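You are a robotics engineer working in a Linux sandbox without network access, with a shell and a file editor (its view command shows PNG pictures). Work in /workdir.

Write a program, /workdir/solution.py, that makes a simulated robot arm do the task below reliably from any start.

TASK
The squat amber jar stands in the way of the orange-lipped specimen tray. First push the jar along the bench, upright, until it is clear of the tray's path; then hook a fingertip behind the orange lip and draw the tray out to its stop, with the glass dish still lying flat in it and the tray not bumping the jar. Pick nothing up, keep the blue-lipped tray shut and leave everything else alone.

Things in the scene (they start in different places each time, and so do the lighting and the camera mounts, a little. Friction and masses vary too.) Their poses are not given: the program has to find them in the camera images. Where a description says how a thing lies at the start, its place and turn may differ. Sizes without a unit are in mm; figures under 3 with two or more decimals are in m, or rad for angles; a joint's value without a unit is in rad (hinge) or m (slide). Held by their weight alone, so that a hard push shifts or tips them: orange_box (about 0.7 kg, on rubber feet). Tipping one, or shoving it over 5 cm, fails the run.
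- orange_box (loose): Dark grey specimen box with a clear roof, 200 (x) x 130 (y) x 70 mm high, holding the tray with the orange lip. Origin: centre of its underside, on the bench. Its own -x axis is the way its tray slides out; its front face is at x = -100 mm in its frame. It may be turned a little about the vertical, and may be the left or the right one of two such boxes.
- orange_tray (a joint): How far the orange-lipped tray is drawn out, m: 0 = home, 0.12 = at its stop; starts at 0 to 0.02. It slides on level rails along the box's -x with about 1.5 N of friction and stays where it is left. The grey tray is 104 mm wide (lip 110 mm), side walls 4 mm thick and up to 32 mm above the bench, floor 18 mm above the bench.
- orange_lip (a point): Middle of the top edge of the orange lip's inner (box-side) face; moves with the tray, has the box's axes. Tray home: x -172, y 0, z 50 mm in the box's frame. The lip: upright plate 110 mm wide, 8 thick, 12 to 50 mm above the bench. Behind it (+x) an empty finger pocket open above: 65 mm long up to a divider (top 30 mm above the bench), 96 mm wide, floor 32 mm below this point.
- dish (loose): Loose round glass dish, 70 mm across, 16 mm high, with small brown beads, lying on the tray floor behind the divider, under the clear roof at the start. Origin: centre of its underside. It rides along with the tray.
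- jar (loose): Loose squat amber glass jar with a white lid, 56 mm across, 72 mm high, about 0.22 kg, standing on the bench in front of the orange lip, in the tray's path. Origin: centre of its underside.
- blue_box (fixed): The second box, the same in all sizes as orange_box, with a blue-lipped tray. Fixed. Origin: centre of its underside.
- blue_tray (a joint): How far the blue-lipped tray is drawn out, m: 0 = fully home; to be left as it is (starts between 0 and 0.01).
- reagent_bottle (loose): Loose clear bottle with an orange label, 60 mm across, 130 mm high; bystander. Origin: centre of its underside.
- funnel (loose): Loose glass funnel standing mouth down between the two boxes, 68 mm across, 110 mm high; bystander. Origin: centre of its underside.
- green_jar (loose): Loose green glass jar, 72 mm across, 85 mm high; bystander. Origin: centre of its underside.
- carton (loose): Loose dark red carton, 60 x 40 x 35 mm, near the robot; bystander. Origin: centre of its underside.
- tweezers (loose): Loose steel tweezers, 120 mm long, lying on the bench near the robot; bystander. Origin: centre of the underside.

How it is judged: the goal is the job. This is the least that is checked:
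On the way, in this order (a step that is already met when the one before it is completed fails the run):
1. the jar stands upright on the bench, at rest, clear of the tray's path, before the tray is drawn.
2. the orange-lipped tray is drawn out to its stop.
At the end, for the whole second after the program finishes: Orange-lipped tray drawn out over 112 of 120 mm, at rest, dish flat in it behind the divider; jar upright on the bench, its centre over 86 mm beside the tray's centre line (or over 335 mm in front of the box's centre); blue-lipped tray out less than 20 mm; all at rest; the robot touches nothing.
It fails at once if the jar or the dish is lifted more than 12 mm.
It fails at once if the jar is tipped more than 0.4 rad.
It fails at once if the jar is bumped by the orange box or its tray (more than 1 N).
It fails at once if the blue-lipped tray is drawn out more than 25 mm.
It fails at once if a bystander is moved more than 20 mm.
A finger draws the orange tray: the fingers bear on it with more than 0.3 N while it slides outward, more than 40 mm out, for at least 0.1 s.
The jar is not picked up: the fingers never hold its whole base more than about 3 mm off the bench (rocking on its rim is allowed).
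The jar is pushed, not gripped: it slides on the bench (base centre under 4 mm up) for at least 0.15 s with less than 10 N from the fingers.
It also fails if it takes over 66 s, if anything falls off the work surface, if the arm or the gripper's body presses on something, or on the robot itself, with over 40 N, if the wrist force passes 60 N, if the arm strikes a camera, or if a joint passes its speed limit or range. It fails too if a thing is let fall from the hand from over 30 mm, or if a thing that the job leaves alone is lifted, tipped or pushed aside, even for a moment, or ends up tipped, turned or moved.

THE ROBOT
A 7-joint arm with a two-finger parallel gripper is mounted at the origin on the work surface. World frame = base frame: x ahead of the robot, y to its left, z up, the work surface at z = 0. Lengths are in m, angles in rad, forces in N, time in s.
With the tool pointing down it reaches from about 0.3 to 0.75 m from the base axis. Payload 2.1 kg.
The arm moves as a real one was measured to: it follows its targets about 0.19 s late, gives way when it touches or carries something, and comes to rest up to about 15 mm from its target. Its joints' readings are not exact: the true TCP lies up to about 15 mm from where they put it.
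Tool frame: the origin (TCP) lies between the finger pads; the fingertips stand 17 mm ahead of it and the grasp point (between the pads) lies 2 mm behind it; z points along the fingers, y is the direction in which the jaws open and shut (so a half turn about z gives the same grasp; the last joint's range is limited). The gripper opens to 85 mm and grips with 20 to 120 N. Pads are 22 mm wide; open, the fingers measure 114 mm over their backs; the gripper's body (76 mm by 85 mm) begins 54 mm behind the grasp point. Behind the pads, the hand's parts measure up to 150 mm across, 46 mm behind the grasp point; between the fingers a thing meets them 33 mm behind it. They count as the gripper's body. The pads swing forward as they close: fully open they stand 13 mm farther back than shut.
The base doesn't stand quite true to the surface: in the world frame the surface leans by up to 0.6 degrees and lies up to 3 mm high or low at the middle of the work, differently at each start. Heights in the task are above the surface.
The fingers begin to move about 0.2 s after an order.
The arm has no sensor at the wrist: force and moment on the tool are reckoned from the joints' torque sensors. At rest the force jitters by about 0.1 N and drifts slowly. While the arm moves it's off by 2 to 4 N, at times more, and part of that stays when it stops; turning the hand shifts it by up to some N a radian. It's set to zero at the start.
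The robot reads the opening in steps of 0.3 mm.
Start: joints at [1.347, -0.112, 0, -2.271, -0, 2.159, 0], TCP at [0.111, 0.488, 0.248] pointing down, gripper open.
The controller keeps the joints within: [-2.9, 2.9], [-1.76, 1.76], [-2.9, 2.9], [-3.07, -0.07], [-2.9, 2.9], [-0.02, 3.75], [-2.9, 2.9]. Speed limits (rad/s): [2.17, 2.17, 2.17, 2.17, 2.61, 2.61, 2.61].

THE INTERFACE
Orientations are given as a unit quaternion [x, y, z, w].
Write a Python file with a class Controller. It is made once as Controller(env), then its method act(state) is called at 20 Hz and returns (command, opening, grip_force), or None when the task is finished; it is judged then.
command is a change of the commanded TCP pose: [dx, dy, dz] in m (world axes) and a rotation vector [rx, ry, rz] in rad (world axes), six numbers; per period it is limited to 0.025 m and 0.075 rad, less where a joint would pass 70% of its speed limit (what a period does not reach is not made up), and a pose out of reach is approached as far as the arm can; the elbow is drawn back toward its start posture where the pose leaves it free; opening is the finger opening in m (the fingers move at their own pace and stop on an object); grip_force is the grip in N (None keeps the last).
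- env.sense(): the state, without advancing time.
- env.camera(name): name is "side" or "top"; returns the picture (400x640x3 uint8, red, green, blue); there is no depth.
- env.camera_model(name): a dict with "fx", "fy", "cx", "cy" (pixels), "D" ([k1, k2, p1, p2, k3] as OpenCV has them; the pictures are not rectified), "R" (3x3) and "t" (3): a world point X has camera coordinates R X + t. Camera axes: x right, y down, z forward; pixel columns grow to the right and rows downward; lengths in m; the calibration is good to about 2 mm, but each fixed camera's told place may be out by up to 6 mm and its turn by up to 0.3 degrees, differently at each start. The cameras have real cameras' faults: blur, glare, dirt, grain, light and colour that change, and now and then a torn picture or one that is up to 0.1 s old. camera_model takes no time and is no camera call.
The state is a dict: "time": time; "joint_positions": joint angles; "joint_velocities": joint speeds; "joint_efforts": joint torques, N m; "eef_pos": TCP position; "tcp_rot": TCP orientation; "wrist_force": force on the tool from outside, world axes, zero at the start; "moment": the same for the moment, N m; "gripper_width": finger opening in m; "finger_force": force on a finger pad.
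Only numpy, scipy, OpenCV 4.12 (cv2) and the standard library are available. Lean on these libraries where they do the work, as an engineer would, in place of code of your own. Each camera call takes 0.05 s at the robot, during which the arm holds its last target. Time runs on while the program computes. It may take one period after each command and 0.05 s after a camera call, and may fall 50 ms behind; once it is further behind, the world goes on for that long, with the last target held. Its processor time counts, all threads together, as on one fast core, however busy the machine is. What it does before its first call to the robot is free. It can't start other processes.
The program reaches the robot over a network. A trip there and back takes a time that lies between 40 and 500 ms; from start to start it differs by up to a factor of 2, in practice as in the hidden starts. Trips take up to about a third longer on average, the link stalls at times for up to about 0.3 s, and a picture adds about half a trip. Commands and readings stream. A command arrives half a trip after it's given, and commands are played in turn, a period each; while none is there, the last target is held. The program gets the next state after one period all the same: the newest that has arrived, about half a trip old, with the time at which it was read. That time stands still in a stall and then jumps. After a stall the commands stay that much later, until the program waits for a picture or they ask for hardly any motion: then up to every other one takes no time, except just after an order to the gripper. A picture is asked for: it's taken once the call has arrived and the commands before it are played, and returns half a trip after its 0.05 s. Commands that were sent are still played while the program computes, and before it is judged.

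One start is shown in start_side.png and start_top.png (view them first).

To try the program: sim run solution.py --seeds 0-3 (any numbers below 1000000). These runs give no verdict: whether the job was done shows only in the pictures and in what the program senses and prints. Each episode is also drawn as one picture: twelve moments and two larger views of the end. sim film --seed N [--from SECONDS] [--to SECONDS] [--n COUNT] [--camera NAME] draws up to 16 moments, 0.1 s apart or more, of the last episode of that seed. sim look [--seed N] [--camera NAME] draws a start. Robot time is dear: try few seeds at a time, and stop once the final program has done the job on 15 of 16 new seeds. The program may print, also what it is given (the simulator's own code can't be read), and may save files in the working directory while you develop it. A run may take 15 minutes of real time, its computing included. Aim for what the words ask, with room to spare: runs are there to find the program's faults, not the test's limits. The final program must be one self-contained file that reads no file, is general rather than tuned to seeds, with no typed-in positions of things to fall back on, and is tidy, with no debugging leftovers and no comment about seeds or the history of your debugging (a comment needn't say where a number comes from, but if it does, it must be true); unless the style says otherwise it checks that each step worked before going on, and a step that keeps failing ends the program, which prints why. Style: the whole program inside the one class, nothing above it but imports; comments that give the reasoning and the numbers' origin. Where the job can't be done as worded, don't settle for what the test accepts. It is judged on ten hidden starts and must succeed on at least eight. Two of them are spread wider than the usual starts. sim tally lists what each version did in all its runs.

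View /workdir/start_side.png

View /workdir/start_top.png

```bash
cd /workdir; ls -la; sim --help; sim run --help; sim look --help; sim film --help; nproc; python3 -c "import cv2,scipy,numpy;print(cv2.__version__,scipy.__version__,numpy.__version__)"; python3 -c "import matplotlib"
```

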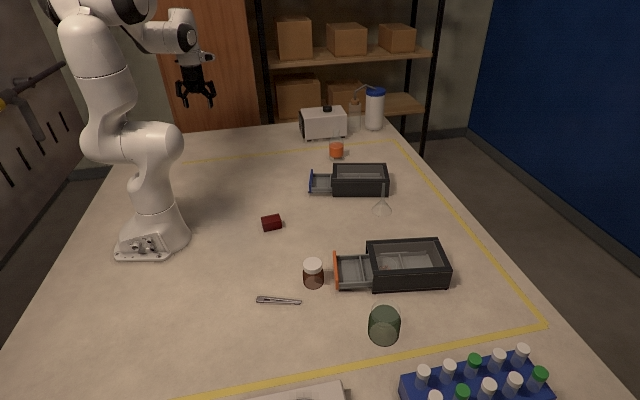

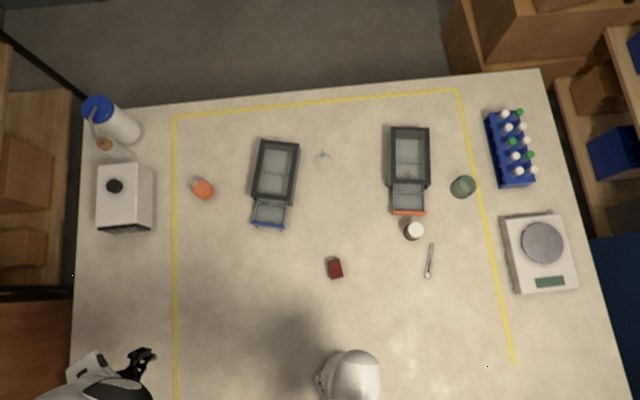

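```text
total 628
drwxr-xr-x  3 agent agent   4096 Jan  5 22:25 .
drwxr-xr-x 23 root  root    4096 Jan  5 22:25 ..
drwxr-xr-x  2 agent agent   4096 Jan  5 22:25 pics
-rw-r--r--  1 agent agent 329377 Jan  1  1970 start_side.png
-rw-r--r--  1 agent agent 295986 Jan  1  1970 start_top.png
usage: sim [-h] {run,look,film,tally} ...

positional arguments:
  {run,look,film,tally}

options:
  -h, --help            show this help message and exit
usage: sim run [-h] [--seeds SEEDS] [--film] program

positional arguments:
  program

options:
  -h, --help     show this help message and exit
  --seeds SEEDS
  --film
usage: sim look [-h] [--seed SEED] [--camera CAMERA]

options:
  -h, --help       show this help message and exit
  --seed SEED
  --camera CAMERA
usage: sim film [-h] [--seed SEED] [--from START] [--to STOP] [--n N]
                [--camera CAMERA]

options:
  -h, --help       show this help message and exit
  --seed SEED
  --from START
  --to STOP
  --n N
  --camera CAMERA
4
4.12.0 1.16.1 2.3.5
Traceback (most recent call last):
  File "<string>", line 1, in <module>
    import matplotlib
ModuleNotFoundError: No module named 'matplotlib'
```

```bash
cd /workdir; sim tally; for s in 0 1 2; do sim look --seed $s; done; ls -la pics .
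```

```text
no runs yet
picture: /workdir/pics/look_1.png
picture: /workdir/pics/look_2.png
picture: /workdir/pics/look_3.png
.:
total 628
drwxr-xr-x  3 agent agent   4096 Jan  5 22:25 .
drwxr-xr-x 23 root  root    4096 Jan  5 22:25 ..
drwxr-xr-x  2 agent agent   4096 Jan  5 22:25 pics
-rw-r--r--  1 agent agent 329377 Jan  1  1970 start_side.png
-rw-r--r--  1 agent agent 295986 Jan  1  1970 start_top.png

pics:
total 952
drwxr-xr-x 2 agent agent   4096 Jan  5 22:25 .
drwxr-xr-x 3 agent agent   4096 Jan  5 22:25 ..
-rw-r--r-- 1 agent agent 317965 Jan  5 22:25 look_1.png
-rw-r--r-- 1 agent agent 322763 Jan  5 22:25 look_2.png
-rw-r--r-- 1 agent agent 323052 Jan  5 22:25 look_3.png
```

View /workdir/pics/look_2.png

View /workdir/pics/look_3.png

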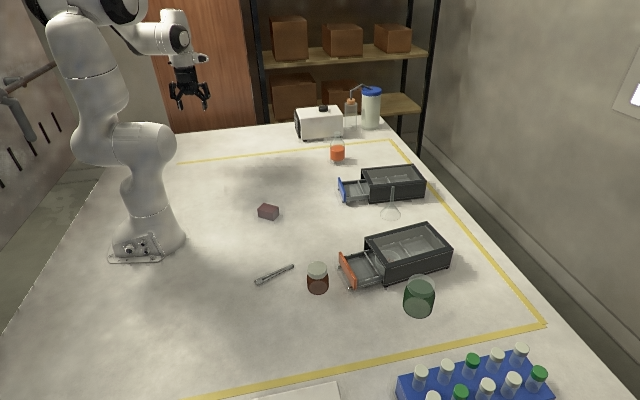

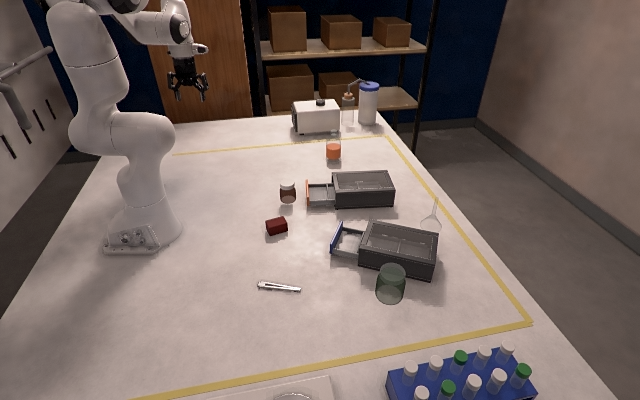

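```bash
cd /workdir; mkdir -p data; cat > capture.py <<'E'
import numpy as np, pickle, time, os
class Controller:
    def __init__(s, env): s.env=env
    def act(s, st):
        e=s.env; d={'state':st}
        for n in ('side','top'):
            d[n+'_m']=e.camera_model(n); d[n]=[]
            for i in range(3):
                d[n].append(e.camera(n)); print(n, e.sense()['time'])
        k=len(os.listdir('/workdir/data'))
        name='/workdir/data/cap_%d.pkl'%int(abs(d['top_m']['t'][0])*1e7)
        pickle.dump(d,open(name,'wb')); print(name)
        if k==0: print(st, d['side_m'], d['top_m'])
        return None
E
time sim run capture.py --seeds 0-7; ls data pics
```

```text
seed 0: ran (2.05 s)
  peaks (forces smoothed over 0.04 s; joint_speed as a share of its limit): {'wrist_N': 0.06, 'joint_speed': 0.0}
  printed:
    side 0.1
    side 0.2167
    side 0.35
    top 0.475
    top 0.6
    top 0.7167
    /workdir/data/cap_61916.pkl
seed 1: ran (2.0 s)
  peaks (forces smoothed over 0.04 s; joint_speed as a share of its limit): {'wrist_N': 0.05, 'joint_speed': 0.0}
  printed:
    side 0.1
    side 0.2083
    side 0.3333
    top 0.45
    top 0.5667
    top 0.6833
    /workdir/data/cap_291863.pkl
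seed 2: ran (2.18 s)
  peaks (forces smoothed over 0.04 s; joint_speed as a share of its limit): {'wrist_N': 0.05, 'joint_speed': 0.0}
  printed:
    side 0.1083
    side 0.2583
    side 0.4
    top 0.55
    top 0.6917
    top 0.8417
    /workdir/data/cap_472301.pkl
    {'time': 0.0, 'joint_positions': array([ 1.34702186e+00, -1.12575099e-01, -2.13430272e-04, -2.27010992e+00,
           -1.19856749e-05,  2.15948773e+00,  3.44680843e-06]), 'joint_velocities': array([ 0.00114083,  0.00056662,  0.00115502, -0.00153179,  0.00097839,
            0.00039168,  0.00012778]), 'joint_efforts': array([  0.02667172, -26.10063764,  -0.08767748,  22.1301624 ,
             0.57957042,   2.33745882,  -0.08154639]), 'eef_pos': array([0.11115819, 0.48794436, 0.24914108]), 'tcp_rot': array([ 7.81701375e-01,  6.23652152e-01,  7.58928054e-04, -6.14439302e-04]), 'wrist_force': array([0., 0., 0.]), 'moment': array([ 0.00086343,  0.00450455, -0.00245335]), 'finger_force': 0.0, 'gripper_width': 0.085484} {'fx': 359.50000000000006, 'fy': 359.11111111111114, 'cx': 327.5388888888889, 'cy': 200.0, 'D': array([-5.457e-02,  6.415e-02,  2.800e-04, -1.000e-05, -2.073e-02]), 'R': array([[ 0.9783305 , -0.20671043,  0.01184157],
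           [-0.11047081, -0.56950342, -0.8145318 ],
           [ 0.17511603,  0.79557316, -0.57999804]]), 't': array([-0.52883261,  0.1021911 ,  1.09706695])} {'fx': 359.50000000000006, 'fy': 359.11111111111114, 'cx': 327.5388888888889, 'cy': 200.0, 'D': array([-5.457e-02,  6.415e-02,  2.800e-04, -1.000e-05, -2.073e-02]), 'R': array([[-0.0978542 , -0.99519075, -0.00446336],
           [-0.96947233,  0.09633666, -0.22548316],
           [ 0.22482874, -0.01773737, -0.97423684]]), 't': array([0.04723012, 0.52745717, 1.1163189 ])}
seed 3: ran (2.07 s)
  peaks (forces smoothed over 0.04 s; joint_speed as a share of its limit): {'wrist_N': 0.08, 'joint_speed': 0.0}
  printed:
    side 0.1
    side 0.225
    side 0.3583
    top 0.4917
    top 0.6167
    top 0.75
    /workdir/data/cap_80064.pkl
seed 4: ran (2.02 s)
  peaks (forces smoothed over 0.04 s; joint_speed as a share of its limit): {'wrist_N': 0.06, 'joint_speed': 0.0}
  printed:
    side 0.1
    side 0.2167
    side 0.3417
    top 0.4583
    top 0.5917
    top 0.6917
    /workdir/data/cap_318630.pkl
seed 5: ran (2.07 s)
  peaks (forces smoothed over 0.04 s; joint_speed as a share of its limit): {'wrist_N': 0.06, 'joint_speed': 0.0}
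  printed:
    side 0.1
    side 0.225
    side 0.3583
    top 0.4833
    top 0.6167
    top 0.7417
    /workdir/data/cap_498334.pkl
seed 6: ran (2.03 s)
  peaks (forces smoothed over 0.04 s; joint_speed as a share of its limit): {'wrist_N': 0.07, 'joint_speed': 0.0}
  printed:
    side 0.0917
    side 0.2667
    side 0.375
    top 0.4917
    top 0.6083
    top 0.7167
    /workdir/data/cap_214912.pkl
seed 7: ran (2.06 s)
  peaks (forces smoothed over 0.04 s; joint_speed as a share of its limit): {'wrist_N': 0.05, 'joint_speed': 0.0}
  printed:
    side 0.1
    side 0.2333
    side 0.3583
    top 0.4833
    top 0.6083
    top 0.7333
    /workdir/data/cap_369901.pkl
8 run
data:
cap_214912.pkl
cap_291863.pkl
cap_318630.pkl
cap_369901.pkl
cap_472301.pkl
cap_498334.pkl
cap_61916.pkl
cap_80064.pkl

pics:
look_1.png
look_2.png
look_3.png

real	0m9.453s
user	0m0.017s
sys	0m0.004s
```

```bash
cd /workdir; i=0; for n in 61916 291863 472301 80064 318630 498334 214912 369901; do mv data/cap_$n.pkl data/s$i.pkl; i=$((i+1)); done
cat > v.py <<'E'
import pickle,cv2,numpy as np
T=[];S=[]
for i in range(8):
    d=pickle.load(open(f'data/s{i}.pkl','rb'))
    for n in('side','top'):
        m=d[n+'_m'];print(i,n,(-m['R'].T@m['t']).round(3),m['R'][2].round(3),m['fx'])
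    T.append(cv2.resize(d['top'][0][90:310,160:510],None,fx=2,fy=2,interpolation=cv2.INTER_CUBIC))
    S.append(cv2.resize(d['side'][0][130:350,190:540],None,fx=2,fy=2,interpolation=cv2.INTER_CUBIC))
for n,L in(('T',T),('S',S)):
    cv2.imwrite(f'pics/{n}.png',np.vstack([np.hstack(L[i:i+2]) for i in range(0,8,2)])[...,::-1])
E
python3 v.py
```

View /workdir/pics/T.png

View /workdir/pics/S.png

```text
0 side [ 0.342 -0.941  0.694] [ 0.162  0.818 -0.552] 359.50000000000006
0 top [ 0.273 -0.01   1.184] [ 0.22   0.002 -0.976] 359.50000000000006
1 side [ 0.347 -0.922  0.713] [ 0.155  0.807 -0.569] 359.50000000000006
1 top [0.266 0.008 1.204] [ 0.219  0.    -0.976] 359.50000000000006
2 side [ 0.337 -0.924  0.726] [ 0.175  0.796 -0.58 ] 359.50000000000006
2 top [0.265 0.016 1.207] [ 0.225 -0.018 -0.974] 359.50000000000006
3 side [ 0.315 -0.915  0.691] [ 0.178  0.811 -0.558] 359.50000000000006
3 top [0.268 0.004 1.204] [ 0.203  0.013 -0.979] 359.50000000000006
4 side [ 0.361 -0.949  0.732] [ 0.12   0.813 -0.57 ] 359.50000000000006
4 top [ 0.264 -0.004  1.21 ] [ 0.222  0.013 -0.975] 359.50000000000006
5 side [ 0.325 -0.932  0.708] [ 0.168  0.819 -0.548] 359.50000000000006
5 top [0.266 0.009 1.193] [ 0.216 -0.011 -0.976] 359.50000000000006
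6 side [ 0.347 -0.938  0.712] [ 0.147  0.821 -0.552] 359.50000000000006
6 top [ 0.301 -0.009  1.2  ] [ 0.197  0.001 -0.98 ] 359.50000000000006
7 side [ 0.32  -0.947  0.71 ] [ 0.156  0.814 -0.56 ] 359.50000000000006
7 top [ 0.247 -0.012  1.186] [ 0.237  0.025 -0.971] 359.50000000000006
```

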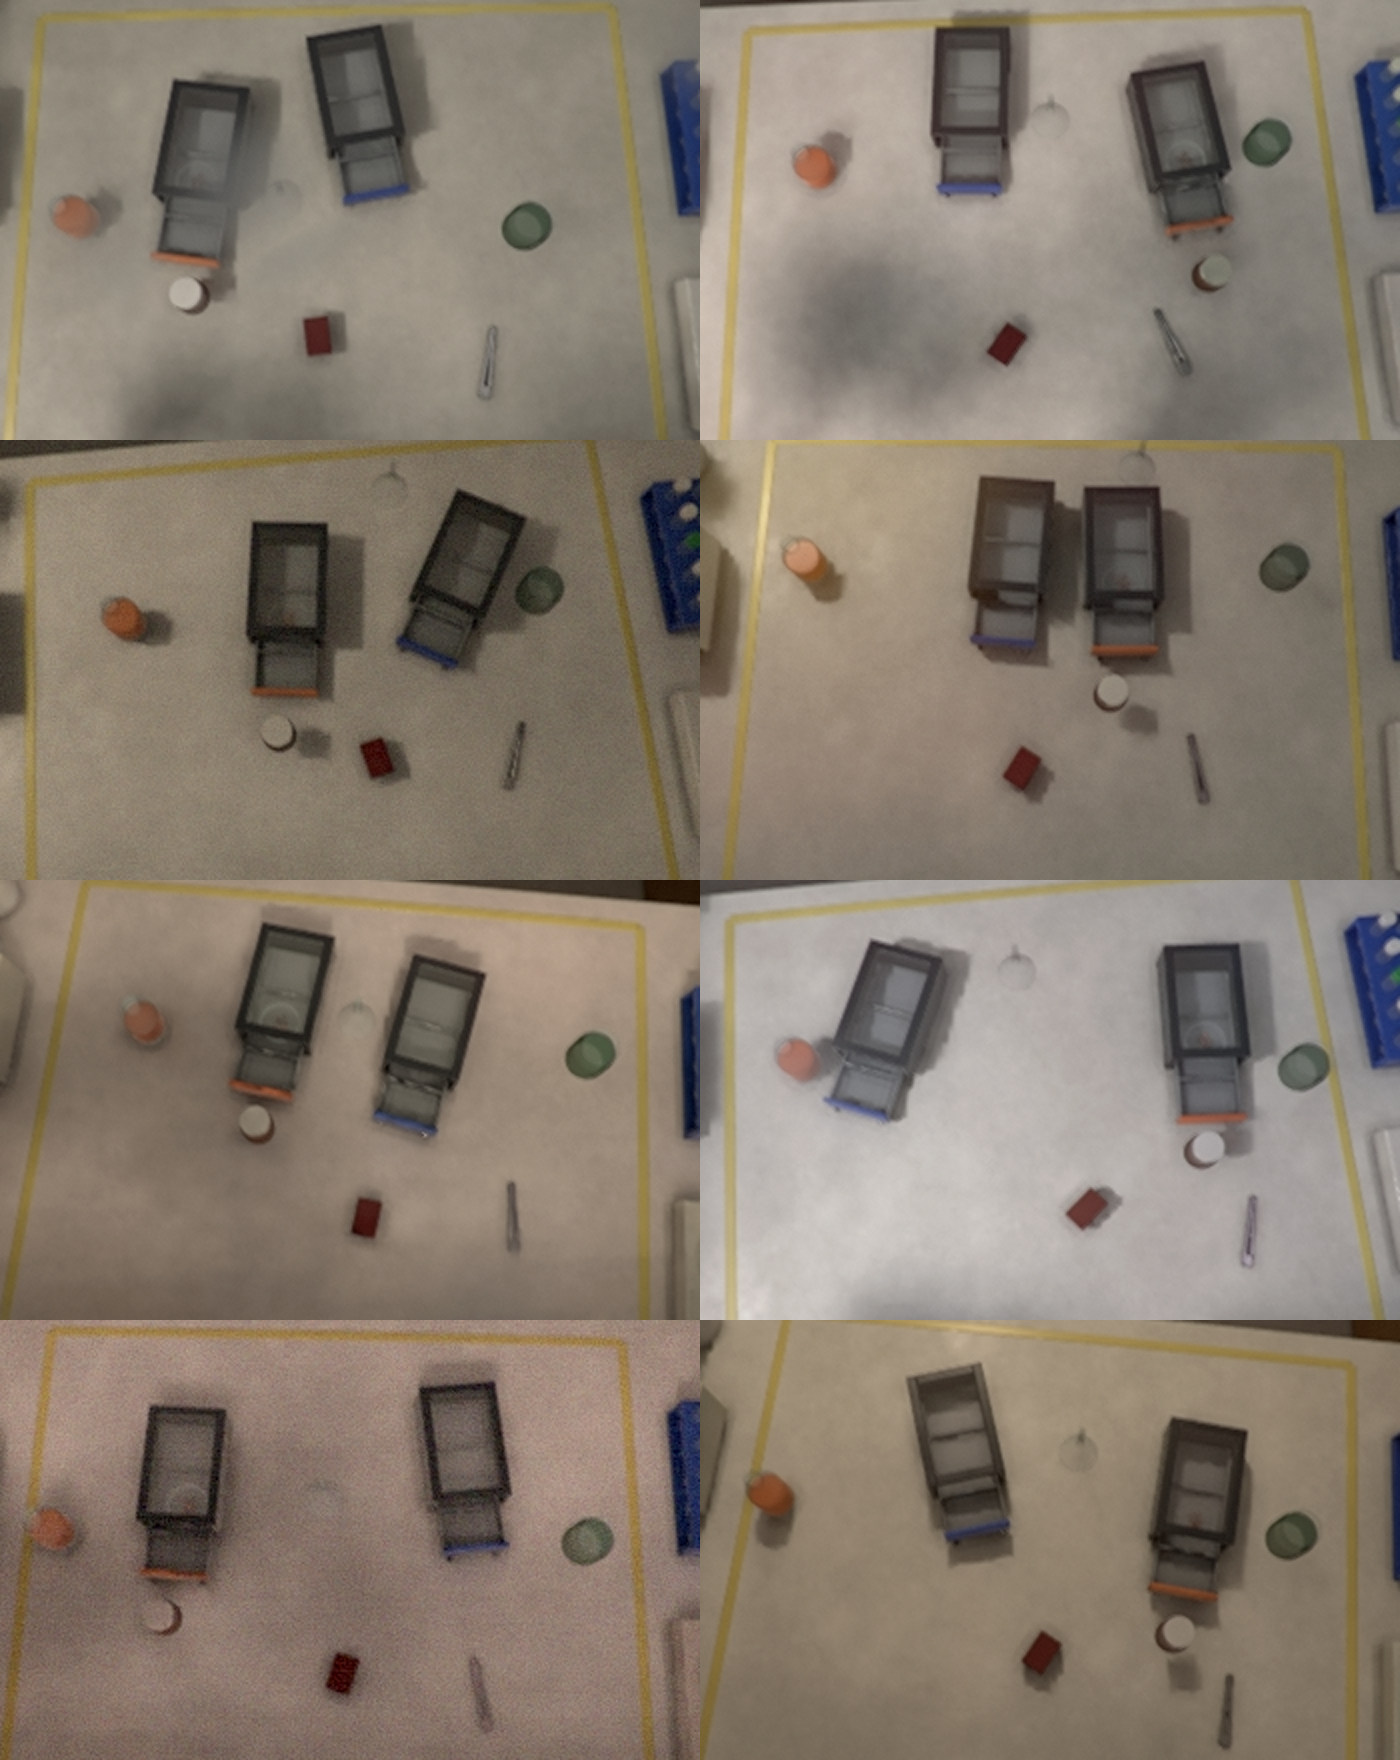

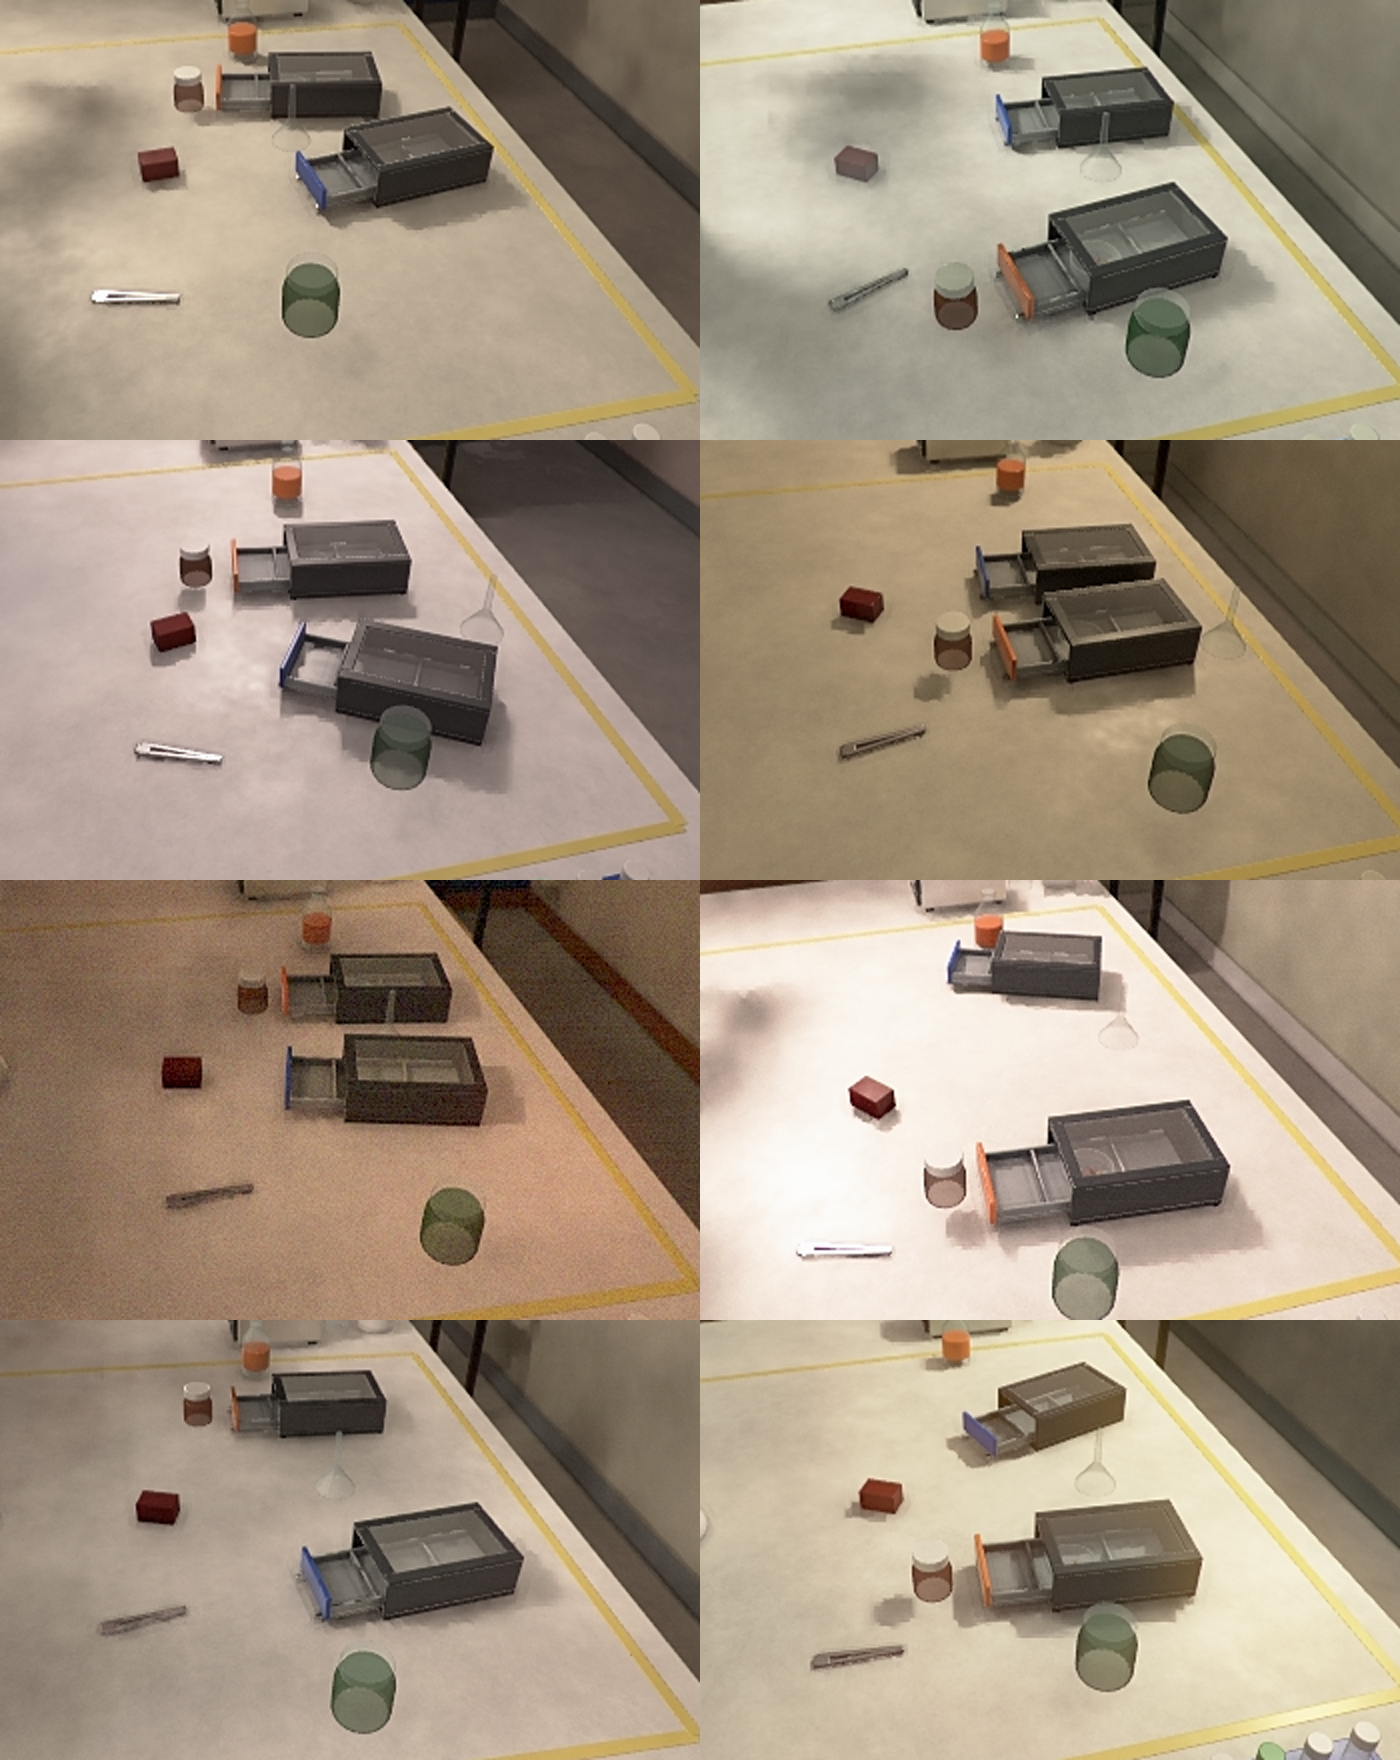

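```bash
cd /workdir; cat > u.py <<'E'
import pickle,cv2,numpy as np
def proj(m,P):
    P=np.asarray(P,float);c=P@m['R'].T+m['t'];x=c[...,0]/c[...,2];y=c[...,1]/c[...,2]
    k1,k2,p1,p2,k3=m['D'];r=x*x+y*y;g=1+r*(k1+r*(k2+r*k3))
    return np.stack([m['fx']*(x*g+2*p1*x*y+p2*(r+2*x*x))+m['cx'],m['fy']*(y*g+p1*(r+2*y*y)+2*p2*x*y)+m['cy']],-1)
def load(i): return pickle.load(open(f'data/s{i}.pkl','rb'))
def sheet(name,L,n):
    L=list(L)
    while len(L)%n: L.append(L[0]*0)
    cv2.imwrite(f'pics/{name}.png',np.vstack([np.hstack(L[i:i+n]) for i in range(0,len(L),n)])[...,::-1])
E
cat > v.py <<'E'
from u import *
L=[]
for i,(u,v) in zip((1,3,5,7),((317,278),(316,232),(312,280),(306,258))):
    d=load(i); im=np.median(d['side'],0).astype(np.uint8)
    L.append(cv2.resize(im[v-60:v+35,u-25:u+150],None,fx=5,fy=5,interpolation=cv2.INTER_CUBIC))
sheet('S',L,2)
L=[]
for i in range(8):
    d=load(i); im=np.median(d['top'],0).astype(np.uint8)
    X,Y=np.meshgrid(np.arange(.9,.15,-.002),np.arange(.55,-.55,-.002),indexing='ij')
    uv=proj(d['top_m'],np.stack([X,Y,X*0+.05],-1)).astype(np.float32)
    r=cv2.remap(im,uv,None,cv2.INTER_CUBIC); r[::50,::5]=255;r[::5,25::50]=255
    L.append(r)
sheet('T',L,3)
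E
python3 v.py
```

View /workdir/pics/T.png

View /workdir/pics/S.png

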